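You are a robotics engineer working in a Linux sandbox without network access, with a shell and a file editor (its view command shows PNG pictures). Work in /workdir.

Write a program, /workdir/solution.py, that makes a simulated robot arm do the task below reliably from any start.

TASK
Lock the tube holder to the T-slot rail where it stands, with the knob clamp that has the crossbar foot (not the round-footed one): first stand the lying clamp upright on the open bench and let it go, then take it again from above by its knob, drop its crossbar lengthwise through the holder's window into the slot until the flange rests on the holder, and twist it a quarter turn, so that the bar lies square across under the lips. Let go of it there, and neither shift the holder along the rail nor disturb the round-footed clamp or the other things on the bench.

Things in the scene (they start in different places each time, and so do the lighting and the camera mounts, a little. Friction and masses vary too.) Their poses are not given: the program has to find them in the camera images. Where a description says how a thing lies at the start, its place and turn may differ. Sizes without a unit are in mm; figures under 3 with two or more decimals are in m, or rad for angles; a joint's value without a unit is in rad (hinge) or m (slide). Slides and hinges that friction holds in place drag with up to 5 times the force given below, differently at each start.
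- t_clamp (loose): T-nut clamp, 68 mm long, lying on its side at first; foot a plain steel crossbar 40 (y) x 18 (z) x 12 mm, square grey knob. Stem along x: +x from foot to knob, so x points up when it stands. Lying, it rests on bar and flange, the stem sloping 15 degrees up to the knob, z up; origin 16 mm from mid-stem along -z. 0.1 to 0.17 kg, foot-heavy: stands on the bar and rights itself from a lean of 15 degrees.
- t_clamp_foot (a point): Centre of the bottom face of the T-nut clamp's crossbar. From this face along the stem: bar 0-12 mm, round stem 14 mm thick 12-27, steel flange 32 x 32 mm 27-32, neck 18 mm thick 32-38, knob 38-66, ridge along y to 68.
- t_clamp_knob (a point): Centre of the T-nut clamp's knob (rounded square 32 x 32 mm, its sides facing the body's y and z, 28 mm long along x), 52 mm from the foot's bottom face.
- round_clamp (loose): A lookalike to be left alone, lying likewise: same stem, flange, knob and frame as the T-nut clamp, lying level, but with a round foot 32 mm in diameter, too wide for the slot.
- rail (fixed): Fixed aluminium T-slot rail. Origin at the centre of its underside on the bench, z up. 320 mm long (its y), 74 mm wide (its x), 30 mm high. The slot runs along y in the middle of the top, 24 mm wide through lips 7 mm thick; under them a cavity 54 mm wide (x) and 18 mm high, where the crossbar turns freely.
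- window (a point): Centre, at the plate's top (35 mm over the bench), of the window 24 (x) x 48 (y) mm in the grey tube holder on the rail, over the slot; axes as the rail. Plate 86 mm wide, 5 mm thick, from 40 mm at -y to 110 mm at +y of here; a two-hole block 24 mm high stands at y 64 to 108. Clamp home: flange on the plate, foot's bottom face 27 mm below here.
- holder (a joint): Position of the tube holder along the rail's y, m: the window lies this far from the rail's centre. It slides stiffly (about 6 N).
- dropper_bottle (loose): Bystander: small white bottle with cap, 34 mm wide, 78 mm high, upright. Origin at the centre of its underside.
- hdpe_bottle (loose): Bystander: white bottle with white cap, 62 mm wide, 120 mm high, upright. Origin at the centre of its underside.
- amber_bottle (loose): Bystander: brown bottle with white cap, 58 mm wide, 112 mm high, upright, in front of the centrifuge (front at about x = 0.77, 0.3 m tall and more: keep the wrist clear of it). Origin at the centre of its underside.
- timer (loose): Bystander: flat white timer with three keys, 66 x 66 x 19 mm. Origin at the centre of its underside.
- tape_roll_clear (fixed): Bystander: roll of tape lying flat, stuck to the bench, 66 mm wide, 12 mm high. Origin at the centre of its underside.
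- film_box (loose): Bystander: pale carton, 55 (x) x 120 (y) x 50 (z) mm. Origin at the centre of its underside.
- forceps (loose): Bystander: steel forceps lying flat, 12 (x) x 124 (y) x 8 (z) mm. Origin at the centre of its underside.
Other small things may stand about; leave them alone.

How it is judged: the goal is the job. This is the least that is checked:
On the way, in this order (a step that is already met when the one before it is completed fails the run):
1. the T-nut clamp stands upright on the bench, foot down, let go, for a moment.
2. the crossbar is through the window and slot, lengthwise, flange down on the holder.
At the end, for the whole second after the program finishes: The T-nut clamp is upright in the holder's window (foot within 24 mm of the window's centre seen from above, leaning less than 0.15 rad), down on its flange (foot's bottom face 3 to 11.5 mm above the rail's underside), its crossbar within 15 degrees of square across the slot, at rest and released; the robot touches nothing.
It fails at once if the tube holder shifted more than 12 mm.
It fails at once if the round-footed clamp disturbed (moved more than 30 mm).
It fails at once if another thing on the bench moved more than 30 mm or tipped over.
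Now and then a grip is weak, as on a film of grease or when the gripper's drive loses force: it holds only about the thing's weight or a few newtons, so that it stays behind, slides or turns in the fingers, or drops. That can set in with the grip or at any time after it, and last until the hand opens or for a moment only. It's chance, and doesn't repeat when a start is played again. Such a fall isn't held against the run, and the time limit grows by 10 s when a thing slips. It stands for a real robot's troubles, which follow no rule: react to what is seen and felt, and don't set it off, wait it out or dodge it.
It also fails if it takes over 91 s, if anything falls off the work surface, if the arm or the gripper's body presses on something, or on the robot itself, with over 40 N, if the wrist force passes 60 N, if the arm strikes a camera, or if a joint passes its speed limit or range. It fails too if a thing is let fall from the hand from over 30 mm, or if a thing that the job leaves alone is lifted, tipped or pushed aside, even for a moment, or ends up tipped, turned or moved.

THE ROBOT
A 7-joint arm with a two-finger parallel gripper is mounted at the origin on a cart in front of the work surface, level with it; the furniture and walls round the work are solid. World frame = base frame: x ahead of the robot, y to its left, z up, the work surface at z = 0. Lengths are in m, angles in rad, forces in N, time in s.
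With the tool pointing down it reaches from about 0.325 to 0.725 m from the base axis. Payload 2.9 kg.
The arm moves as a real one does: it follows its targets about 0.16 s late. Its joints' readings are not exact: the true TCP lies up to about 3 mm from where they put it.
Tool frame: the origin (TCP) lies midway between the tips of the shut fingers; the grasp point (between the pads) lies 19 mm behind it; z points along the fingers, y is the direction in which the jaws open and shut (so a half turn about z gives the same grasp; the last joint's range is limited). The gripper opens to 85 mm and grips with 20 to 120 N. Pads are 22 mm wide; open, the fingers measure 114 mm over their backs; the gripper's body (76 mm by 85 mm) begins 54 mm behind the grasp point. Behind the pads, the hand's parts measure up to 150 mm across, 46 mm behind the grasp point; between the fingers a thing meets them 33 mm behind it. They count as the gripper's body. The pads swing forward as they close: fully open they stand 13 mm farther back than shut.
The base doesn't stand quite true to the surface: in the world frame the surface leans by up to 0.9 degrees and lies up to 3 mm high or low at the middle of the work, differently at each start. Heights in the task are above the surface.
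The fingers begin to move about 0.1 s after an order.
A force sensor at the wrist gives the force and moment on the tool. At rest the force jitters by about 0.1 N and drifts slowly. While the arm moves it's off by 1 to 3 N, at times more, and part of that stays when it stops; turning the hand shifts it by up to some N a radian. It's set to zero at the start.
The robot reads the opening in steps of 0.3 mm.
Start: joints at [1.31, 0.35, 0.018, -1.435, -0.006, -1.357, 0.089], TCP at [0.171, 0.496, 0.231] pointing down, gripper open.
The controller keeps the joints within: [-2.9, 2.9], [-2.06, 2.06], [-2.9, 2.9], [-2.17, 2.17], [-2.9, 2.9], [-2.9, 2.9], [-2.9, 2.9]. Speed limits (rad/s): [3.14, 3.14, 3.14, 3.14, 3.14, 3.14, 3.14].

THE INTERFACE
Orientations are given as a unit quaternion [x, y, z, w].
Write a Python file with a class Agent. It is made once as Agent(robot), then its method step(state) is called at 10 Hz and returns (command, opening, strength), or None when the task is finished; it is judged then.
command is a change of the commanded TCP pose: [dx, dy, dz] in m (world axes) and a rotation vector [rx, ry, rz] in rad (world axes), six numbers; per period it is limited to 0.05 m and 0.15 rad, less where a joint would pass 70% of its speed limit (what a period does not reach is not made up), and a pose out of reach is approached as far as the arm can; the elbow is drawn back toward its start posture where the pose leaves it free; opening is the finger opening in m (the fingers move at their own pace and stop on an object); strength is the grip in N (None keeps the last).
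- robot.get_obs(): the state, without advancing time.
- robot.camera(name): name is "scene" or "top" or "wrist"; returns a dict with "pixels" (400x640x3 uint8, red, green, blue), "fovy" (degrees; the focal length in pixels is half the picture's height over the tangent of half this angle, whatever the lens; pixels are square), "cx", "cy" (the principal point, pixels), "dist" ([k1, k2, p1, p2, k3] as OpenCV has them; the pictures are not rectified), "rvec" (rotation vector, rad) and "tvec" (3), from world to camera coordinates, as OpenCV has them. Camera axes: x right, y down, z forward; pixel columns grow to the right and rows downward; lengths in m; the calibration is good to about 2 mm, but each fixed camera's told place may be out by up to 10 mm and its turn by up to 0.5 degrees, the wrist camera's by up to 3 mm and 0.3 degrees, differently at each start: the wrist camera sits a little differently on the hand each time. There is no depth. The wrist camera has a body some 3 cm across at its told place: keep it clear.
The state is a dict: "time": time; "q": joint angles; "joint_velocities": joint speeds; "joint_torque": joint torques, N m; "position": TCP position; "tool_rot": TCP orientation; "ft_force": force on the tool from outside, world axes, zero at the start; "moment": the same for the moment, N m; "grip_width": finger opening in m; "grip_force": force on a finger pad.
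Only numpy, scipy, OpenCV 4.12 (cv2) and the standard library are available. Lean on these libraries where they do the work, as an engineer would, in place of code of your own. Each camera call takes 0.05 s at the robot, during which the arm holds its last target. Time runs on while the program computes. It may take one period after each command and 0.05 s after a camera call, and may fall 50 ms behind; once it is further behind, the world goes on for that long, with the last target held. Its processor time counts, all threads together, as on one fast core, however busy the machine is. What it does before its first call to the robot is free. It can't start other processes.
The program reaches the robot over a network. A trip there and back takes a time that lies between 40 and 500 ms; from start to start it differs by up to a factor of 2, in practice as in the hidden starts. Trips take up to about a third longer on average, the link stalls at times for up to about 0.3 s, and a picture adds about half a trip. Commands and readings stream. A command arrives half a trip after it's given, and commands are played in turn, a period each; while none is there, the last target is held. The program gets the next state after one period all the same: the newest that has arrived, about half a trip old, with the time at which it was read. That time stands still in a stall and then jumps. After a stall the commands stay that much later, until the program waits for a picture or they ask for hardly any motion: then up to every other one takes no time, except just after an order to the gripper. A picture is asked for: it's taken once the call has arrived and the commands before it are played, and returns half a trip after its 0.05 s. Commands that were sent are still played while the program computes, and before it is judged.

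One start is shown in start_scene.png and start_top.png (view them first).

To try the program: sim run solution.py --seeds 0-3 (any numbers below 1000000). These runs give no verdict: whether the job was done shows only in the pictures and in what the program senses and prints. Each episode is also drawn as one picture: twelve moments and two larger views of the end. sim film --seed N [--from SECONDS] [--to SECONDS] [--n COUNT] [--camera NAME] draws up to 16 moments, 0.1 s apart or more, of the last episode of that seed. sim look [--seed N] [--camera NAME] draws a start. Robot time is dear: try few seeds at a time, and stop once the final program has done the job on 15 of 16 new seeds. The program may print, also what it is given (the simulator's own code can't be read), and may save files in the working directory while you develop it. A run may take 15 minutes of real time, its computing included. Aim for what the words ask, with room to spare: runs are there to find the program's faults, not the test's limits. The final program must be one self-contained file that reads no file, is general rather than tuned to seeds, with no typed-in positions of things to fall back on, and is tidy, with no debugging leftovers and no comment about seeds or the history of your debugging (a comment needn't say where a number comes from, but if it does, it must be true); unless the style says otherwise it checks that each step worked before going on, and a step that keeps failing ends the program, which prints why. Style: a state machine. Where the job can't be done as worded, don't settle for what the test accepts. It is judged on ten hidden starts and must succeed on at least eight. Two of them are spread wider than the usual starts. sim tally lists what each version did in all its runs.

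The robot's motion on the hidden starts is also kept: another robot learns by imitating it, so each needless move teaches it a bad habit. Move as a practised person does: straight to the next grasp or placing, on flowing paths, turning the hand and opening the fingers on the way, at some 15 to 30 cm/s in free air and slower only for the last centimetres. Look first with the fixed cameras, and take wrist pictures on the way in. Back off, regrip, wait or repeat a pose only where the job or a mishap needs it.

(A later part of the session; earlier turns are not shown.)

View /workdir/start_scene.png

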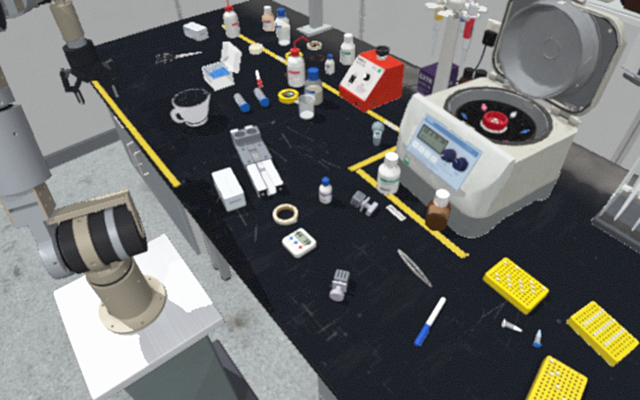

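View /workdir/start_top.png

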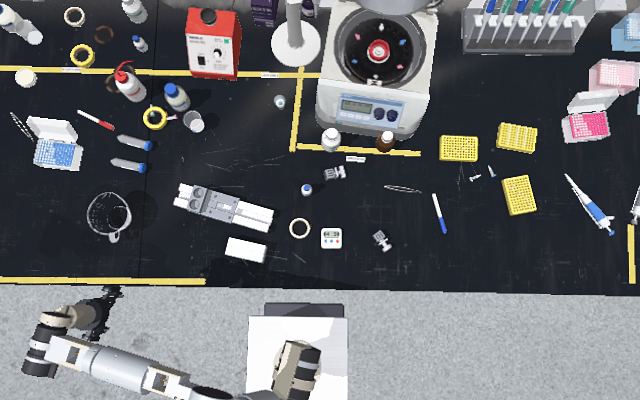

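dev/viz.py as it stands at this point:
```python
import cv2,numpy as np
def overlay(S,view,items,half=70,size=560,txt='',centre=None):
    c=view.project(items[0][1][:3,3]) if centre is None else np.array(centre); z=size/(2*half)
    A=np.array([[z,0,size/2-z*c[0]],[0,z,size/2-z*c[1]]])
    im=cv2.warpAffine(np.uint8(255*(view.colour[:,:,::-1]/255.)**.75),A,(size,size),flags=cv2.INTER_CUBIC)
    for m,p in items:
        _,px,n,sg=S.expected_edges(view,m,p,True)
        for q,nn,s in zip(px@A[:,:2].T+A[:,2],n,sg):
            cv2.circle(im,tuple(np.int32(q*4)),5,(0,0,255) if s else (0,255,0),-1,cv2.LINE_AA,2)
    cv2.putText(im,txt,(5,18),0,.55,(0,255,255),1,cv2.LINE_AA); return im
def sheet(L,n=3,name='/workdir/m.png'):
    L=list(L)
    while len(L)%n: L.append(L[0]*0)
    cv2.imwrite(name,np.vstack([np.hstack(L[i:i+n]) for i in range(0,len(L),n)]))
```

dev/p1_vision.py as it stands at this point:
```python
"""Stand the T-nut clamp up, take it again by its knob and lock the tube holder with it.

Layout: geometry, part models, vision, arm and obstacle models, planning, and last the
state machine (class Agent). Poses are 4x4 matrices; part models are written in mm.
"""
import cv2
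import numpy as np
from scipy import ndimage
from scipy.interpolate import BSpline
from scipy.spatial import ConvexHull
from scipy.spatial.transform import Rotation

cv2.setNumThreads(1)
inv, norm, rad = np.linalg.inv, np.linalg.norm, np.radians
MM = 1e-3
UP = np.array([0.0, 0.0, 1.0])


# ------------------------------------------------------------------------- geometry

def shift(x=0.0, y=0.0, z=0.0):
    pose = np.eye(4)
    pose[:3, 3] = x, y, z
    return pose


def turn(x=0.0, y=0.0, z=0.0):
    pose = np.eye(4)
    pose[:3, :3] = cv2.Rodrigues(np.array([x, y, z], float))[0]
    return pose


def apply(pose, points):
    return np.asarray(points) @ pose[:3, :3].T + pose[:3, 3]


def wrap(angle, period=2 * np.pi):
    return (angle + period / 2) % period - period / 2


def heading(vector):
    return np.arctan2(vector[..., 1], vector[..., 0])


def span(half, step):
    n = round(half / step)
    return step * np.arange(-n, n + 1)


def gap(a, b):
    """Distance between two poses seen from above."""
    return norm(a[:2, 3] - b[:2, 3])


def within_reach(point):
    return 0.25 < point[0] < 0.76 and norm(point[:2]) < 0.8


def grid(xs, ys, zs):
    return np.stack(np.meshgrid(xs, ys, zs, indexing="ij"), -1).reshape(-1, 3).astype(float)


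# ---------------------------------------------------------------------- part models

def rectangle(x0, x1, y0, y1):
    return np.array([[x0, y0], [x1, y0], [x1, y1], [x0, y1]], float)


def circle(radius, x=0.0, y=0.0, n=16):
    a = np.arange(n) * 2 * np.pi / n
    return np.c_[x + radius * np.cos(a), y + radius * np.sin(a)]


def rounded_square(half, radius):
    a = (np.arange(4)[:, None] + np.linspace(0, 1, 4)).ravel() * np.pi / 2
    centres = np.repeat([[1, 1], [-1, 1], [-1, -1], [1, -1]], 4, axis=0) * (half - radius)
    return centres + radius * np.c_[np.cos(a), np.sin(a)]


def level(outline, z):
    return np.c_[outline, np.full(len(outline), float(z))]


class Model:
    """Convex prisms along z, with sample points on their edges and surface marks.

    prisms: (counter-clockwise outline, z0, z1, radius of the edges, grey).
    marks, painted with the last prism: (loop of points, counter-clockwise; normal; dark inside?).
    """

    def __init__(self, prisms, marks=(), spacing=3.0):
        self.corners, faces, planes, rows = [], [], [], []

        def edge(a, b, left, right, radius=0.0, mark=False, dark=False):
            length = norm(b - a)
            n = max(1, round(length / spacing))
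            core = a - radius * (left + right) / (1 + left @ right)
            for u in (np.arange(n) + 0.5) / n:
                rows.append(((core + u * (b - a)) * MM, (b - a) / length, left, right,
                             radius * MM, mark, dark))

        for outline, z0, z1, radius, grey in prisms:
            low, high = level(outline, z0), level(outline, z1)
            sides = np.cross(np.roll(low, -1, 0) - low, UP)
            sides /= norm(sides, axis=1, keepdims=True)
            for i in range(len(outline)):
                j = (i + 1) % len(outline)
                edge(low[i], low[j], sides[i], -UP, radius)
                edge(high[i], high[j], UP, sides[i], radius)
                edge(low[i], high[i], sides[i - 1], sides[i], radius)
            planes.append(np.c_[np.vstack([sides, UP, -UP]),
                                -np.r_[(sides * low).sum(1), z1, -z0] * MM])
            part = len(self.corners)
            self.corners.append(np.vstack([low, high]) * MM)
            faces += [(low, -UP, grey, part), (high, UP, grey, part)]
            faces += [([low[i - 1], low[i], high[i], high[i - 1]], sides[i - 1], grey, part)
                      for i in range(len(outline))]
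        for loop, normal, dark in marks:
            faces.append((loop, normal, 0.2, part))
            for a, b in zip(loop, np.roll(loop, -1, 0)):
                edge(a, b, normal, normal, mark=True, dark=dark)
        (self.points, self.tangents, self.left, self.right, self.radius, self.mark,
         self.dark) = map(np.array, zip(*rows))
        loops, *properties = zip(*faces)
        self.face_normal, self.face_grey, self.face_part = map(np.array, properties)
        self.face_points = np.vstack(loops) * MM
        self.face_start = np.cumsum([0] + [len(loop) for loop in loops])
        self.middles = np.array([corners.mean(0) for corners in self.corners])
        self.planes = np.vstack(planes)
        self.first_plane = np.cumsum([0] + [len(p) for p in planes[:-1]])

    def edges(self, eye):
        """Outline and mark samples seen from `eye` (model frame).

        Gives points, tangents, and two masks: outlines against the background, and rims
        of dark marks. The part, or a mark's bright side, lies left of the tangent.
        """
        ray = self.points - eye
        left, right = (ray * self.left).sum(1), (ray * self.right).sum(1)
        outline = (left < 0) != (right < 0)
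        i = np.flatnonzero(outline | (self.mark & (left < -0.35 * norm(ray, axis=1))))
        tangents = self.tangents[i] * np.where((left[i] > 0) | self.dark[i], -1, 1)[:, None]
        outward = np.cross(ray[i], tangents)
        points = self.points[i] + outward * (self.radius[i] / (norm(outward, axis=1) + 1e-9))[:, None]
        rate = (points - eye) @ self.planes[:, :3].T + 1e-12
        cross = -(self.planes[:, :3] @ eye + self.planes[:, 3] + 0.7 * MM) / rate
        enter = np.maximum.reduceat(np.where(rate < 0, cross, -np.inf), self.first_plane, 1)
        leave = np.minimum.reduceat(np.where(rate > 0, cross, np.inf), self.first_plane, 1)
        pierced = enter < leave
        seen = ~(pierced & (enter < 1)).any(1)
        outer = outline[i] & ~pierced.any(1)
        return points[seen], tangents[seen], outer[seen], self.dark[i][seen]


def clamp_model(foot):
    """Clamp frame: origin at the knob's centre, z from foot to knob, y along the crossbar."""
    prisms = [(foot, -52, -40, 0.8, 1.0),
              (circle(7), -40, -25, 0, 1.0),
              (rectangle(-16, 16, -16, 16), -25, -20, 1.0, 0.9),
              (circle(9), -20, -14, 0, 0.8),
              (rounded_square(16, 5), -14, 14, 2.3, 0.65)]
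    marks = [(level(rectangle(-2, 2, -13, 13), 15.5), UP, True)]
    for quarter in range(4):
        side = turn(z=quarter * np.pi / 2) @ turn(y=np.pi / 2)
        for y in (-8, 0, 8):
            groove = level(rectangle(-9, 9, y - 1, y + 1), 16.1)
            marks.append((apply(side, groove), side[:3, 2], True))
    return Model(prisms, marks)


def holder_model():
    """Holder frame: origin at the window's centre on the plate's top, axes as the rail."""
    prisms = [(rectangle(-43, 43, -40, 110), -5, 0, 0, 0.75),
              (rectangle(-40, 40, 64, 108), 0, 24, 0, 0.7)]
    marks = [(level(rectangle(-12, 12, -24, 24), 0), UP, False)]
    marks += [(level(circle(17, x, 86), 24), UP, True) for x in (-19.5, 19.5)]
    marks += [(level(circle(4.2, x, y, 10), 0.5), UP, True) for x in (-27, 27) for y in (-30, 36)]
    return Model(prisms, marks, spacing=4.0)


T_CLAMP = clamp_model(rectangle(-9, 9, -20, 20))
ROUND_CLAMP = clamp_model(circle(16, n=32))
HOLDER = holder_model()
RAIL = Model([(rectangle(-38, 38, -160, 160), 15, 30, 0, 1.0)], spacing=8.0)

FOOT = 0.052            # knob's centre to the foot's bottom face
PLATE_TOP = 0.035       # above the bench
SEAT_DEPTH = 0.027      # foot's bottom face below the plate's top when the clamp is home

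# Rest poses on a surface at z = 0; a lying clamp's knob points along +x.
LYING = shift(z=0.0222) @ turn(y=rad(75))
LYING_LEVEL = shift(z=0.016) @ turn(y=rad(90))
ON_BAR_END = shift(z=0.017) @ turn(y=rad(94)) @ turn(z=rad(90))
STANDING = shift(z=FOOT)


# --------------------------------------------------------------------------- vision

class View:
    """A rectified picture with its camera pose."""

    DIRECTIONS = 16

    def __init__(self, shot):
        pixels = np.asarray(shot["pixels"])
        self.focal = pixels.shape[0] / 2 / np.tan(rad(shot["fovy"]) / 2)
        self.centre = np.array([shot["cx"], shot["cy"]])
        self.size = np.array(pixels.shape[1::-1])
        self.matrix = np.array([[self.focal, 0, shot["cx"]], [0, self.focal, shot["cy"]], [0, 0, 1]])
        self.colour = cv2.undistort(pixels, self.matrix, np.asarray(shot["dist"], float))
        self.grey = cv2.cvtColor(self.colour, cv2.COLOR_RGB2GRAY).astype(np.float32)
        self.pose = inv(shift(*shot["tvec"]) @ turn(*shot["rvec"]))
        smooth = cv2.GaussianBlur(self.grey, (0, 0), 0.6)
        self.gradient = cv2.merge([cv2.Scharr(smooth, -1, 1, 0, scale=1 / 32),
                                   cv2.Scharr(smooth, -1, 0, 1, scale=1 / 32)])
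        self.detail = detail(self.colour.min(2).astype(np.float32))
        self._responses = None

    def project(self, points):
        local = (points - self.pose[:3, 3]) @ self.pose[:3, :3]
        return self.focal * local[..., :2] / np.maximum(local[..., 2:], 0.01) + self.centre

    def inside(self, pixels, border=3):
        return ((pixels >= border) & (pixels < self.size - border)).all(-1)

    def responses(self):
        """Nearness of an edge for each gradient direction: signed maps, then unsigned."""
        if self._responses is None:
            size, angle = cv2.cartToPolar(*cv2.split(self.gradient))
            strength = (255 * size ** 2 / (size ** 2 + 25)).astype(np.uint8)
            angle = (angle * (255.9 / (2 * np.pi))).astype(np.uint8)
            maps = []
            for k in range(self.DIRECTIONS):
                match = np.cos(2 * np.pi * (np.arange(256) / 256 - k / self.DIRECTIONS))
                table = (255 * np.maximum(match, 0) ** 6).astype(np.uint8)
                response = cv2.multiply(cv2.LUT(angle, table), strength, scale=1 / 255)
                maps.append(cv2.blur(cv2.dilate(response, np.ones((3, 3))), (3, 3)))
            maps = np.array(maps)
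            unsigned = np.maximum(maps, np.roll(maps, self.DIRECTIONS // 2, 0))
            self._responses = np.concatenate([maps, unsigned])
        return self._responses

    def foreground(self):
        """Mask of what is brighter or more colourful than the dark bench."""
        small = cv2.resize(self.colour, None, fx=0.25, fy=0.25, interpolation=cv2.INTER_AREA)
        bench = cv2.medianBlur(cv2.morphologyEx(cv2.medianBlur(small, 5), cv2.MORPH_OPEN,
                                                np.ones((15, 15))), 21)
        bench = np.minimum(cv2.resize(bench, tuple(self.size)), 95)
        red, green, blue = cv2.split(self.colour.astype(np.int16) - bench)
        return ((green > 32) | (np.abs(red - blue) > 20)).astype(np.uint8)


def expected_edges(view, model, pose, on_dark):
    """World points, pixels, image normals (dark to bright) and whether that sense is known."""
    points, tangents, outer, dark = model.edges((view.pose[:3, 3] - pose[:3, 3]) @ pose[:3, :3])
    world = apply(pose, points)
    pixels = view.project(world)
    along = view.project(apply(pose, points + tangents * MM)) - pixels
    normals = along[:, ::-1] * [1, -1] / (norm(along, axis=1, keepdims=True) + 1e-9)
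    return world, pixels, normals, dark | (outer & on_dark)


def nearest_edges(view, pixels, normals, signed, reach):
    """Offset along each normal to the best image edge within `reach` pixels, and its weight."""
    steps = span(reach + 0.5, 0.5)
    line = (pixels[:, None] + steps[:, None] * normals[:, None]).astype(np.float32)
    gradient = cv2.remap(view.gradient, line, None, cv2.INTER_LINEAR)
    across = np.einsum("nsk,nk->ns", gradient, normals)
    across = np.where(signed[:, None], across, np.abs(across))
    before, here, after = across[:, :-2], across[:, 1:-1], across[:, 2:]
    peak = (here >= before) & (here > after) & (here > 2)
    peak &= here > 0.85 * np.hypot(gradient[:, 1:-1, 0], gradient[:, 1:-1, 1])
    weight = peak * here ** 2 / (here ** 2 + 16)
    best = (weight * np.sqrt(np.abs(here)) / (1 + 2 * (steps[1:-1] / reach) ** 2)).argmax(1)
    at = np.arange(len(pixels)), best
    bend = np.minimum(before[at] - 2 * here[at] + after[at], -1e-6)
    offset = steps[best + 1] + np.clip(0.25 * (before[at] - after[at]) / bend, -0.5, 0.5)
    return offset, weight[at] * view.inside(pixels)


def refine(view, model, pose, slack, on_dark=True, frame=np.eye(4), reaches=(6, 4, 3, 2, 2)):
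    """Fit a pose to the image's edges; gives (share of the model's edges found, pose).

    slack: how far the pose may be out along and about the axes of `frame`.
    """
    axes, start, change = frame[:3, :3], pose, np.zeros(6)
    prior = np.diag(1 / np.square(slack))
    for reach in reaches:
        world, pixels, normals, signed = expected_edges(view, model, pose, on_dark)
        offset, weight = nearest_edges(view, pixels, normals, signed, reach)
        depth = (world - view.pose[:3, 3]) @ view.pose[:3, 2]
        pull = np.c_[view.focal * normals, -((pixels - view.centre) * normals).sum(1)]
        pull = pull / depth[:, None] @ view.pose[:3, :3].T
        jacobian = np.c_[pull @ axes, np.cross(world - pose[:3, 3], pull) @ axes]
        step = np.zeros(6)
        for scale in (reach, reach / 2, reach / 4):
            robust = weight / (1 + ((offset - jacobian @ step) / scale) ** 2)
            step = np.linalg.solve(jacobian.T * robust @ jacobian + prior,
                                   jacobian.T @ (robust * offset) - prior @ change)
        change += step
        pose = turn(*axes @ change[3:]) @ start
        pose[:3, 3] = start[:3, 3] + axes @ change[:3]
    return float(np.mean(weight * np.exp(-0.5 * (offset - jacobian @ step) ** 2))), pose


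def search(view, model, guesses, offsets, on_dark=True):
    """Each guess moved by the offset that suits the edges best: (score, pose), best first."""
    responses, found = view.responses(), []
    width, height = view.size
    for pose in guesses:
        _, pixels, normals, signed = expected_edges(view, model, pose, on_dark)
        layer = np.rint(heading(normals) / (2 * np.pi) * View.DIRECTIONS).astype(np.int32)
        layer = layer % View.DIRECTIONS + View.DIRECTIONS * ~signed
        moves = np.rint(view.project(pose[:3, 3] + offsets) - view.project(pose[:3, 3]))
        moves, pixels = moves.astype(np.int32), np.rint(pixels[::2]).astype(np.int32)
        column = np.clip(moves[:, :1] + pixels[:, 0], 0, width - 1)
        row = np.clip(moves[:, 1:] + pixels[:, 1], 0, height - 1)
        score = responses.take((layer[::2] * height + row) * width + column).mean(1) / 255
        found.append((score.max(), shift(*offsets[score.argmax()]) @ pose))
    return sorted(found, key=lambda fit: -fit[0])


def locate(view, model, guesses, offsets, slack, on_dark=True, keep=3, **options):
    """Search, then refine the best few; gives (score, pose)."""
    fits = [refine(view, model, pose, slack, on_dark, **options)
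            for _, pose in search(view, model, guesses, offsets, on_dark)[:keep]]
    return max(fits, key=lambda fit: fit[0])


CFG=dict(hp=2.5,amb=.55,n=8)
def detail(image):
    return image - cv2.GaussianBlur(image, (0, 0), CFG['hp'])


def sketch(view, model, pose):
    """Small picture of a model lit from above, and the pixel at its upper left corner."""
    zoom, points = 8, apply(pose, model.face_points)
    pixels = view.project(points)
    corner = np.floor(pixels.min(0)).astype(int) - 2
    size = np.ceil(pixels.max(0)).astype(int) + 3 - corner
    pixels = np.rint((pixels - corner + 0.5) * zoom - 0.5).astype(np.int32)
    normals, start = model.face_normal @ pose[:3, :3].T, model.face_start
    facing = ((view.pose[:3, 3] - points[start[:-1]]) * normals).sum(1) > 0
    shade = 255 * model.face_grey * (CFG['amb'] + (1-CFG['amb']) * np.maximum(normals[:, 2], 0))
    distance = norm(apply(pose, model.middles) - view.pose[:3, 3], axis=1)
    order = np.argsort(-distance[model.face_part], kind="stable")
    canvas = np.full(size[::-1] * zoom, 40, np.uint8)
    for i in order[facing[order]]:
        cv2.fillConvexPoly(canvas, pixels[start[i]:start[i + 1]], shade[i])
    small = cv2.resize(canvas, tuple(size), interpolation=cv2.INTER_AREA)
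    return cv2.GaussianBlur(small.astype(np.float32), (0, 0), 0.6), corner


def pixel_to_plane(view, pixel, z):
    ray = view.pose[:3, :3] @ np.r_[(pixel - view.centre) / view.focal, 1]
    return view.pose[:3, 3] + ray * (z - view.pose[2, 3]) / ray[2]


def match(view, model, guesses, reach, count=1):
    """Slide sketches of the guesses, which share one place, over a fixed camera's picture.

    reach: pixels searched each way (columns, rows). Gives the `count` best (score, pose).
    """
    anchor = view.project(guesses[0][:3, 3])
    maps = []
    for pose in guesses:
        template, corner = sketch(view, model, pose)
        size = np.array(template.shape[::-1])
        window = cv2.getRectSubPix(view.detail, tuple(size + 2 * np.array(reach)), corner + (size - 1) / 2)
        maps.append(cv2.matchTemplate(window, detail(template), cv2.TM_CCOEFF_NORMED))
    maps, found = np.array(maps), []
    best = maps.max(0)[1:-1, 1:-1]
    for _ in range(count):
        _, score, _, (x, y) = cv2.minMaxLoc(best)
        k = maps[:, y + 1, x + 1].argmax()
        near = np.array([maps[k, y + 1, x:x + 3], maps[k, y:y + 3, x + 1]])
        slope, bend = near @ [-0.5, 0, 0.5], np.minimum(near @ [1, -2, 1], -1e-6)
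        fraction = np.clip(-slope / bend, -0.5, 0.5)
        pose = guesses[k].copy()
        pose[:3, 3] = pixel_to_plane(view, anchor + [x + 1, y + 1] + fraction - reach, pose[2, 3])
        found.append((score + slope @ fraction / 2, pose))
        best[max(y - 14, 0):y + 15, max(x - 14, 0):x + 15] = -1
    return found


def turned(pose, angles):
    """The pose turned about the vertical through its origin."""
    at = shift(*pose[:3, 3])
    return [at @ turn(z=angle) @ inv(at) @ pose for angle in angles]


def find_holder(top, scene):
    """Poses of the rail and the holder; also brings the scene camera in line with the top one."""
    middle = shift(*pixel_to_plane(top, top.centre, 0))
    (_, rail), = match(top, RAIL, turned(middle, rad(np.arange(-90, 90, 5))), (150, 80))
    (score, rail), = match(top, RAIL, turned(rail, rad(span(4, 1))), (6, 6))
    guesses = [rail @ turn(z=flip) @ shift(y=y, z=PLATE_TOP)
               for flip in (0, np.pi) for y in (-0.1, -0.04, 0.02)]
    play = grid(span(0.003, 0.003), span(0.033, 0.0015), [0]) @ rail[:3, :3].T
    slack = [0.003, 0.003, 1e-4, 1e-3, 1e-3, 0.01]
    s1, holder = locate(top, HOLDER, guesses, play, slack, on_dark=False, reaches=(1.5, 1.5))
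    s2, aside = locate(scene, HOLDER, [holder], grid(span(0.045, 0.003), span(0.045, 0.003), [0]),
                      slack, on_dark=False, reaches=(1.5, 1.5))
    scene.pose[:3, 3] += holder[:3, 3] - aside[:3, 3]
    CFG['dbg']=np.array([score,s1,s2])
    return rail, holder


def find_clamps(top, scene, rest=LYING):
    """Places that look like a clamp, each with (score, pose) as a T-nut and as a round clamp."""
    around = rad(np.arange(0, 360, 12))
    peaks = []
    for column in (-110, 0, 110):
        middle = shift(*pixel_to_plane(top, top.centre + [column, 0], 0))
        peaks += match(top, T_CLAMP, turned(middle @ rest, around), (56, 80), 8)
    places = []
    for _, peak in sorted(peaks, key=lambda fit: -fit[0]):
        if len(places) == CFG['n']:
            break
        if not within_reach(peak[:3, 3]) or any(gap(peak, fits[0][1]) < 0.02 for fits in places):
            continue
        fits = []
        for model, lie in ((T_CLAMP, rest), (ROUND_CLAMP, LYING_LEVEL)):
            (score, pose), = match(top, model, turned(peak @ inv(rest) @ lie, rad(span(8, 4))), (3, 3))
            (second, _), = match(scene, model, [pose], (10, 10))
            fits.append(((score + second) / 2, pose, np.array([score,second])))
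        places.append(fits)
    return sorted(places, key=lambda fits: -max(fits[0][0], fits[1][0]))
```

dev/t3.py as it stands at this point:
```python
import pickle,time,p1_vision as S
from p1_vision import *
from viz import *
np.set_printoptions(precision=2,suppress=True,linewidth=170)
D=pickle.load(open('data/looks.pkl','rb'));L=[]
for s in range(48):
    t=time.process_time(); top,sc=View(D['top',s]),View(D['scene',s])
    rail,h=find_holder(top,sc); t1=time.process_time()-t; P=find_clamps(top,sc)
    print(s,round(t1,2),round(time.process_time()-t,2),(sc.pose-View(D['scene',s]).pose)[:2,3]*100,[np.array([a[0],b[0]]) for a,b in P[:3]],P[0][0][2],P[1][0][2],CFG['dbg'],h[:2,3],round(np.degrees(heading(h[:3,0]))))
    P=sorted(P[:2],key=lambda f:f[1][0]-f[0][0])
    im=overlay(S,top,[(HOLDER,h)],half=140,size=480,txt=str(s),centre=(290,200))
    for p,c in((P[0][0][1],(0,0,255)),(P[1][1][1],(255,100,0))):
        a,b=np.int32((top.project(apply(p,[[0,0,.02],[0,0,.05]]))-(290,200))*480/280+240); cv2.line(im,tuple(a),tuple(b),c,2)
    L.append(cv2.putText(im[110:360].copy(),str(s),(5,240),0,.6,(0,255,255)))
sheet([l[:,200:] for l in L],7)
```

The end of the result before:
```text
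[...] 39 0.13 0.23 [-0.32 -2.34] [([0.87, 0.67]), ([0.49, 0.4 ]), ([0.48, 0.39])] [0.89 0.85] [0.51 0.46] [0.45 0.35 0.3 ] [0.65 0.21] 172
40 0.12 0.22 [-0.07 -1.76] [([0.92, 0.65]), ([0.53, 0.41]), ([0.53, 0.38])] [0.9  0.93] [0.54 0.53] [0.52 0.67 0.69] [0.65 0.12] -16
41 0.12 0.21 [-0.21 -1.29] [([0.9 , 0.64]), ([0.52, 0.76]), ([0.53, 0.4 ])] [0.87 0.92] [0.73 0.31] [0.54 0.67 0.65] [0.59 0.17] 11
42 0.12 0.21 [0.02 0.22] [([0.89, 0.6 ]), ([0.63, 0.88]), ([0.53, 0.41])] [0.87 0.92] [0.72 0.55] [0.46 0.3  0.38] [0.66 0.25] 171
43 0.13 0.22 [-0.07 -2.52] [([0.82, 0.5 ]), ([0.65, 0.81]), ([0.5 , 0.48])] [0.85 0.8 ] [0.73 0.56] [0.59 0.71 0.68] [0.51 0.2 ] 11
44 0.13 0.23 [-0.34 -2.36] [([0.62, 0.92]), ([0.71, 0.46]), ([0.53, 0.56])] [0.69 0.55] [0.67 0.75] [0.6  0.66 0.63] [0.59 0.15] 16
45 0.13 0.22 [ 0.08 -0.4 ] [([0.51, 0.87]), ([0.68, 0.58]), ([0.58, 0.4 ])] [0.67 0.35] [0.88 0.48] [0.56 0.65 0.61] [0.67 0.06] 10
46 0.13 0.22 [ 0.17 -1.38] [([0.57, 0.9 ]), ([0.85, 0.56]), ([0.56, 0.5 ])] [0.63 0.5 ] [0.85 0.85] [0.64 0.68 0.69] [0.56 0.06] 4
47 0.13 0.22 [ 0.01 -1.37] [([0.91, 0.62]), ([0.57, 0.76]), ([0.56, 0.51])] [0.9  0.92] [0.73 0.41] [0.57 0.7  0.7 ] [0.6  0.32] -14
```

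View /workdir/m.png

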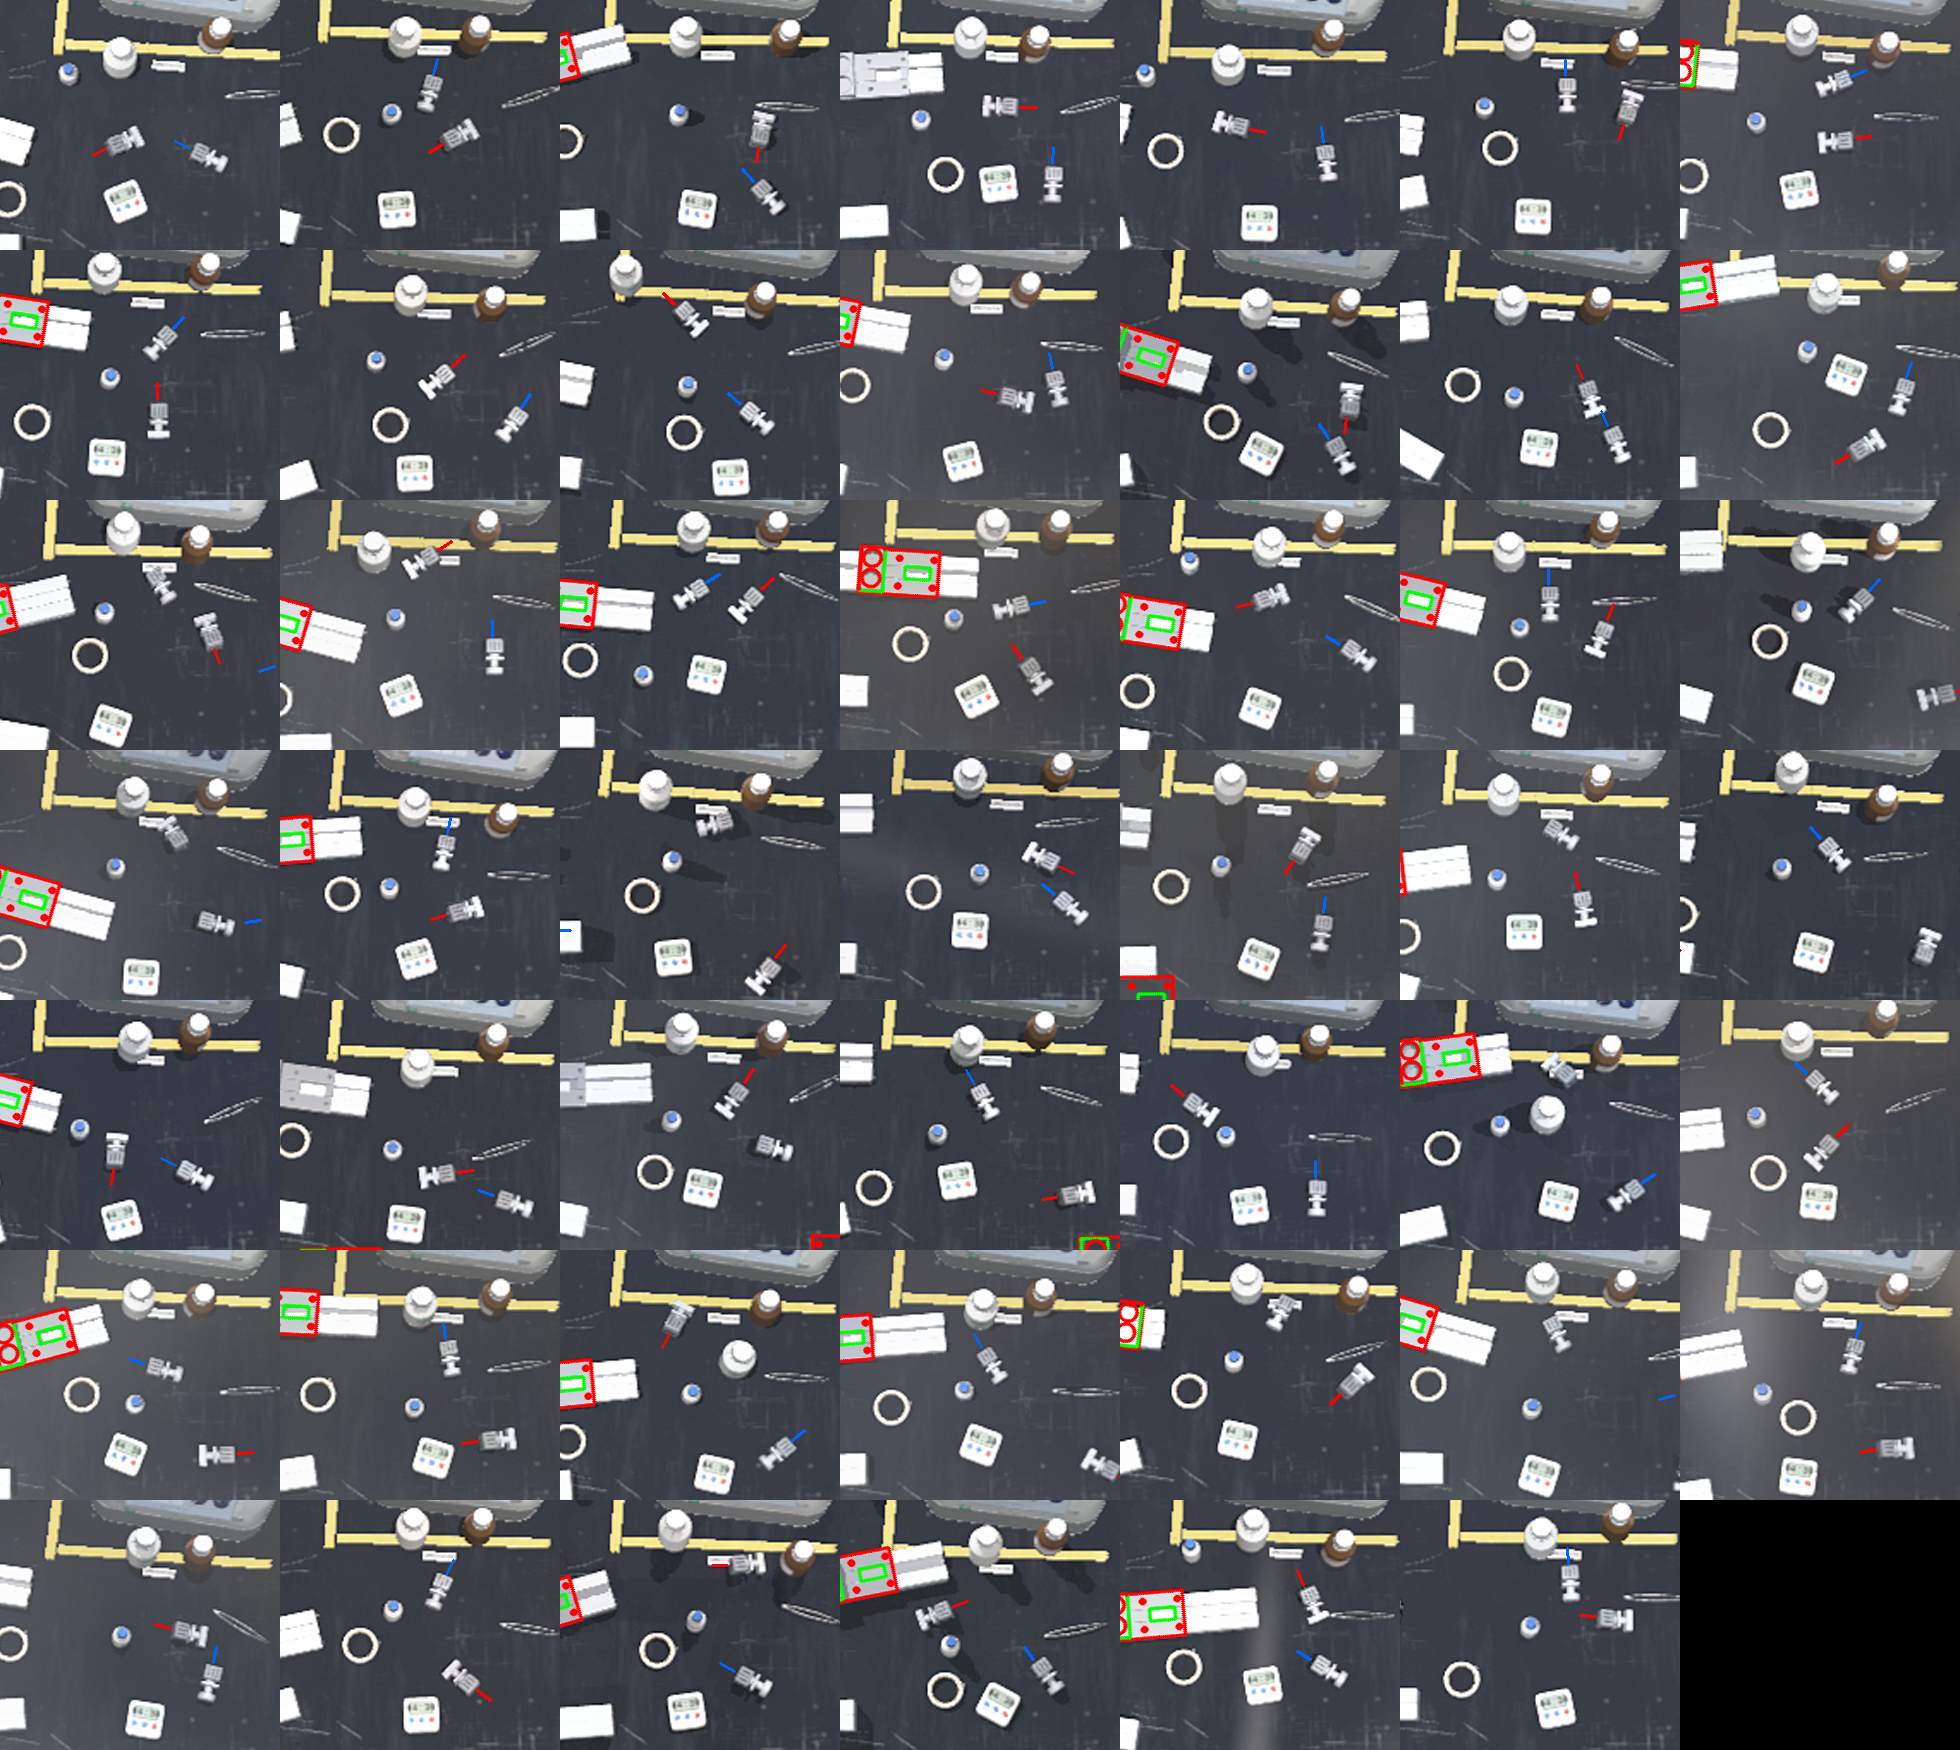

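```bash
cd /workdir; python3 - <<'E'
s=open('dev/p1_vision.py').read()
a=s.index("def match(");b=s.index("def turned")
s=s[:a]+'''def match(view, model, guesses, reach, count=1, fine=True):
    """Slide sketches of the guesses, which share one place, over a fixed camera's picture.

    reach: pixels searched each way (columns, rows); fine: compare detail, not brightness.
    Gives the `count` best (score, pose).
    """
    anchor, reach = view.project(guesses[0][:3, 3]), np.array(reach)
    maps = []
    for pose in guesses:
        template, corner = sketch(view, model, pose)
        size = np.array(template.shape[::-1])
        image, template = (view.detail, detail(template)) if fine else (view.whiteness, template)
        window = cv2.getRectSubPix(image, tuple(size + 2 * reach), corner + (size - 1) / 2)
        maps.append(cv2.matchTemplate(window, template, cv2.TM_CCOEFF_NORMED))
    maps, found = np.array(maps), []
    left = maps[:, 1:-1, 1:-1].copy()
    for _ in range(count):
        k, y, x = np.unravel_index(left.argmax(), left.shape)
        near = np.array([maps[k, y + 1, x:x + 3], maps[k, y:y + 3, x + 1]])
        slope, bend = near @ [-0.5, 0, 0.5], np.minimum(near @ [1, -2, 1], -1e-6)
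        fraction = np.clip(-slope / bend, -0.5, 0.5)
        pose = guesses[k].copy()
        pose[:3, 3] = pixel_to_plane(view, anchor + [x + 1, y + 1] + fraction - reach, pose[2, 3])
        found.append((left[k, y, x] + slope @ fraction / 2, pose))
        left[np.arange(k - 3, k + 4) % len(left), max(y - 10, 0):y + 11, max(x - 10, 0):x + 11] = -1
    return found


'''+s[b:]
s=s.replace("        self.detail = detail(self.colour.min(2).astype(np.float32))\n","        self.whiteness = np.minimum.reduce(cv2.split(self.colour)).astype(np.float32)\n        self.detail = detail(self.whiteness)\n")
s=s.replace("rad(np.arange(-90, 90, 5))), (150, 80))","rad(np.arange(-90, 90, 7.5))), (150, 80), fine=False)").replace("rad(span(4, 1))), (6, 6))","rad(span(5, 1))), (6, 6), fine=False)")
a=s.index("def find_clamps")
s=s[:a]+'''def find_clamps(top, scene, rest=LYING):
    """Places that look like a clamp, each with (score, pose) as a T-nut and as a round clamp."""
    around = rad(np.arange(0, 360, 10))
    peaks = []
    for column in (-110, 0, 110):
        middle = shift(*pixel_to_plane(top, top.centre + [column, 0], 0))
        peaks += match(top, T_CLAMP, turned(middle @ rest, around), (56, 80), CFG['k'])
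    peaks = [pose for _, pose in sorted(peaks, key=lambda fit: -fit[0]) if within_reach(pose[:3, 3])]

    def both_views(model, guess):
        (score, pose), = match(top, model, turned(guess, rad(span(4, 4))), (3, 3))
        (second, aside), = match(scene, model, [pose], (CFG['r'], CFG['r']))
        return (score + second) / 2, pose, np.r_[score, second, (aside-pose)[:2,3]*100]

    places = []
    for fit in sorted((both_views(T_CLAMP, pose) for pose in peaks[:CFG['n']]), key=lambda fit: -fit[0]):
        if len(places) < 8 and all(gap(fit[1], other[1]) > 0.03 for other, _ in places):
            places.append((fit, both_views(ROUND_CLAMP, fit[1] @ inv(rest) @ LYING_LEVEL)))
    return sorted(places, key=lambda fits: -max(fits[0][0], fits[1][0]))
'''
s=s.replace("n=8)","n=40,k=20,r=16)")
open('dev/p1_vision.py','w').write(s)
E
cat > dev/t4.py <<'E'
import pickle,time,sys,p1_vision as S
from p1_vision import *
from viz import *
np.set_printoptions(precision=2,suppress=True,linewidth=170)
D=pickle.load(open('data/looks.pkl','rb'));L=[]
for s in range(48):
    t=time.process_time(); top,sc=View(D['top',s]),View(D['scene',s])
    rail,h=find_holder(top,sc); P=[a for a,b in find_clamps(top,sc) if a[0]>b[0]-.03]
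    if P[0][0]<.78 or CFG['dbg'].min()<.5:
        print(s,round(time.process_time()-t,2),CFG['dbg'],[(a[1][:2,3],a[2]) for a in P[:3]])
        L+=[overlay(S,v,[(T_CLAMP,P[0][1])],half=60,size=400,txt=str(s),centre=c) for v,c in((top,(360,190)),(sc,(370,220)))]
sheet(L,4)
E
python3 dev/t4.py | sed 's/array//g'
```

View /workdir/m.png

```text
5 0.25 [0.92 0.68 0.61] [(([ 0.56, -0.3 ]), ([ 0.77,  0.77, -0.25, -3.84])), (([0.43, 0.15]), ([ 0.51,  0.51, -0.4 ,  2.92])), (([ 0.36, -0.14]), ([ 0.46,  0.54,  1.66, -3.06]))]
15 0.24 [0.93 0.69 0.66] [(([ 0.68, -0.16]), ([ 0.8 ,  0.74, -0.26, -0.93])), (([ 0.49, -0.41]), ([ 0.55,  0.54,  3.18, -0.76])), (([ 0.63, -0.19]), ([ 0.51,  0.58, -1.08, -1.68]))]
20 0.24 [0.79 0.66 0.46] [(([ 0.41, -0.39]), ([ 0.89,  0.71, -0.81, -1.79])), (([0.43, 0.13]), ([0.54, 0.59, 0.92, 3.54])), (([0.68, 0.33]), ([ 0.55,  0.56, -4.02,  1.99]))]
21 0.24 [0.89 0.68 0.67] [(([0.34, 0.16]), ([0.53, 0.6 , 0.94, 3.52])), (([ 0.64, -0.22]), ([ 0.55,  0.58, -0.03, -0.7 ])), (([ 0.53, -0.39]), ([ 0.55,  0.52, -0.61, -1.83]))]
27 0.24 [0.9  0.66 0.6 ] [(([ 0.39, -0.35]), ([ 0.87,  0.26, -0.81, -3.45])), (([0.4 , 0.16]), ([ 0.55,  0.56, -0.13,  1.58])), (([ 0.37, -0.15]), ([ 0.44,  0.56,  1.3 , -4.73]))]
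32 0.25 [0.9  0.69 0.65] [(([ 0.6 , -0.02]), ([ 0.78,  0.45, -0.69, -1.63])), (([0.43, 0.16]), ([ 0.6 ,  0.51, -1.3 ,  2.84])), (([ 0.49, -0.4 ]), ([ 0.56,  0.54,  2.21, -2.11]))]
33 0.24 [0.89 0.67 0.67] [(([ 0.67, -0.18]), ([ 0.49,  0.66, -0.49, -0.83])), (([0.67, 0.23]), ([ 0.57,  0.52, -3.81,  1.05])), (([ 0.49, -0.4 ]), ([ 0.56,  0.5 ,  2.65, -0.86]))]
37 0.25 [0.91 0.65 0.65] [(([ 0.66, -0.08]), ([ 0.7 ,  0.49, -0.11,  0.12])), (([0.34, 0.19]), ([0.6 , 0.52, 1.53, 3.43])), (([ 0.44, -0.41]), ([0.63, 0.44, 4.77, 0.77]))]
44 0.25 [0.91 0.66 0.63] [(([ 0.66, -0.2 ]), ([ 0.66,  0.75, -0.42, -2.43])), (([0.36, 0.11]), ([0.58, 0.54, 2.19, 2.77])), (([0.53, 0.29]), ([ 0.61,  0.46, -1.19,  2.3 ]))]
45 0.25 [0.85 0.65 0.61] [(([ 0.59, -0.08]), ([ 0.88,  0.47,  0.08, -0.16])), (([0.62, 0.22]), ([ 0.6 ,  0.55, -3.63,  0.04])), (([0.41, 0.17]), ([0.58, 0.54, 0.9 , 3.44]))]
```

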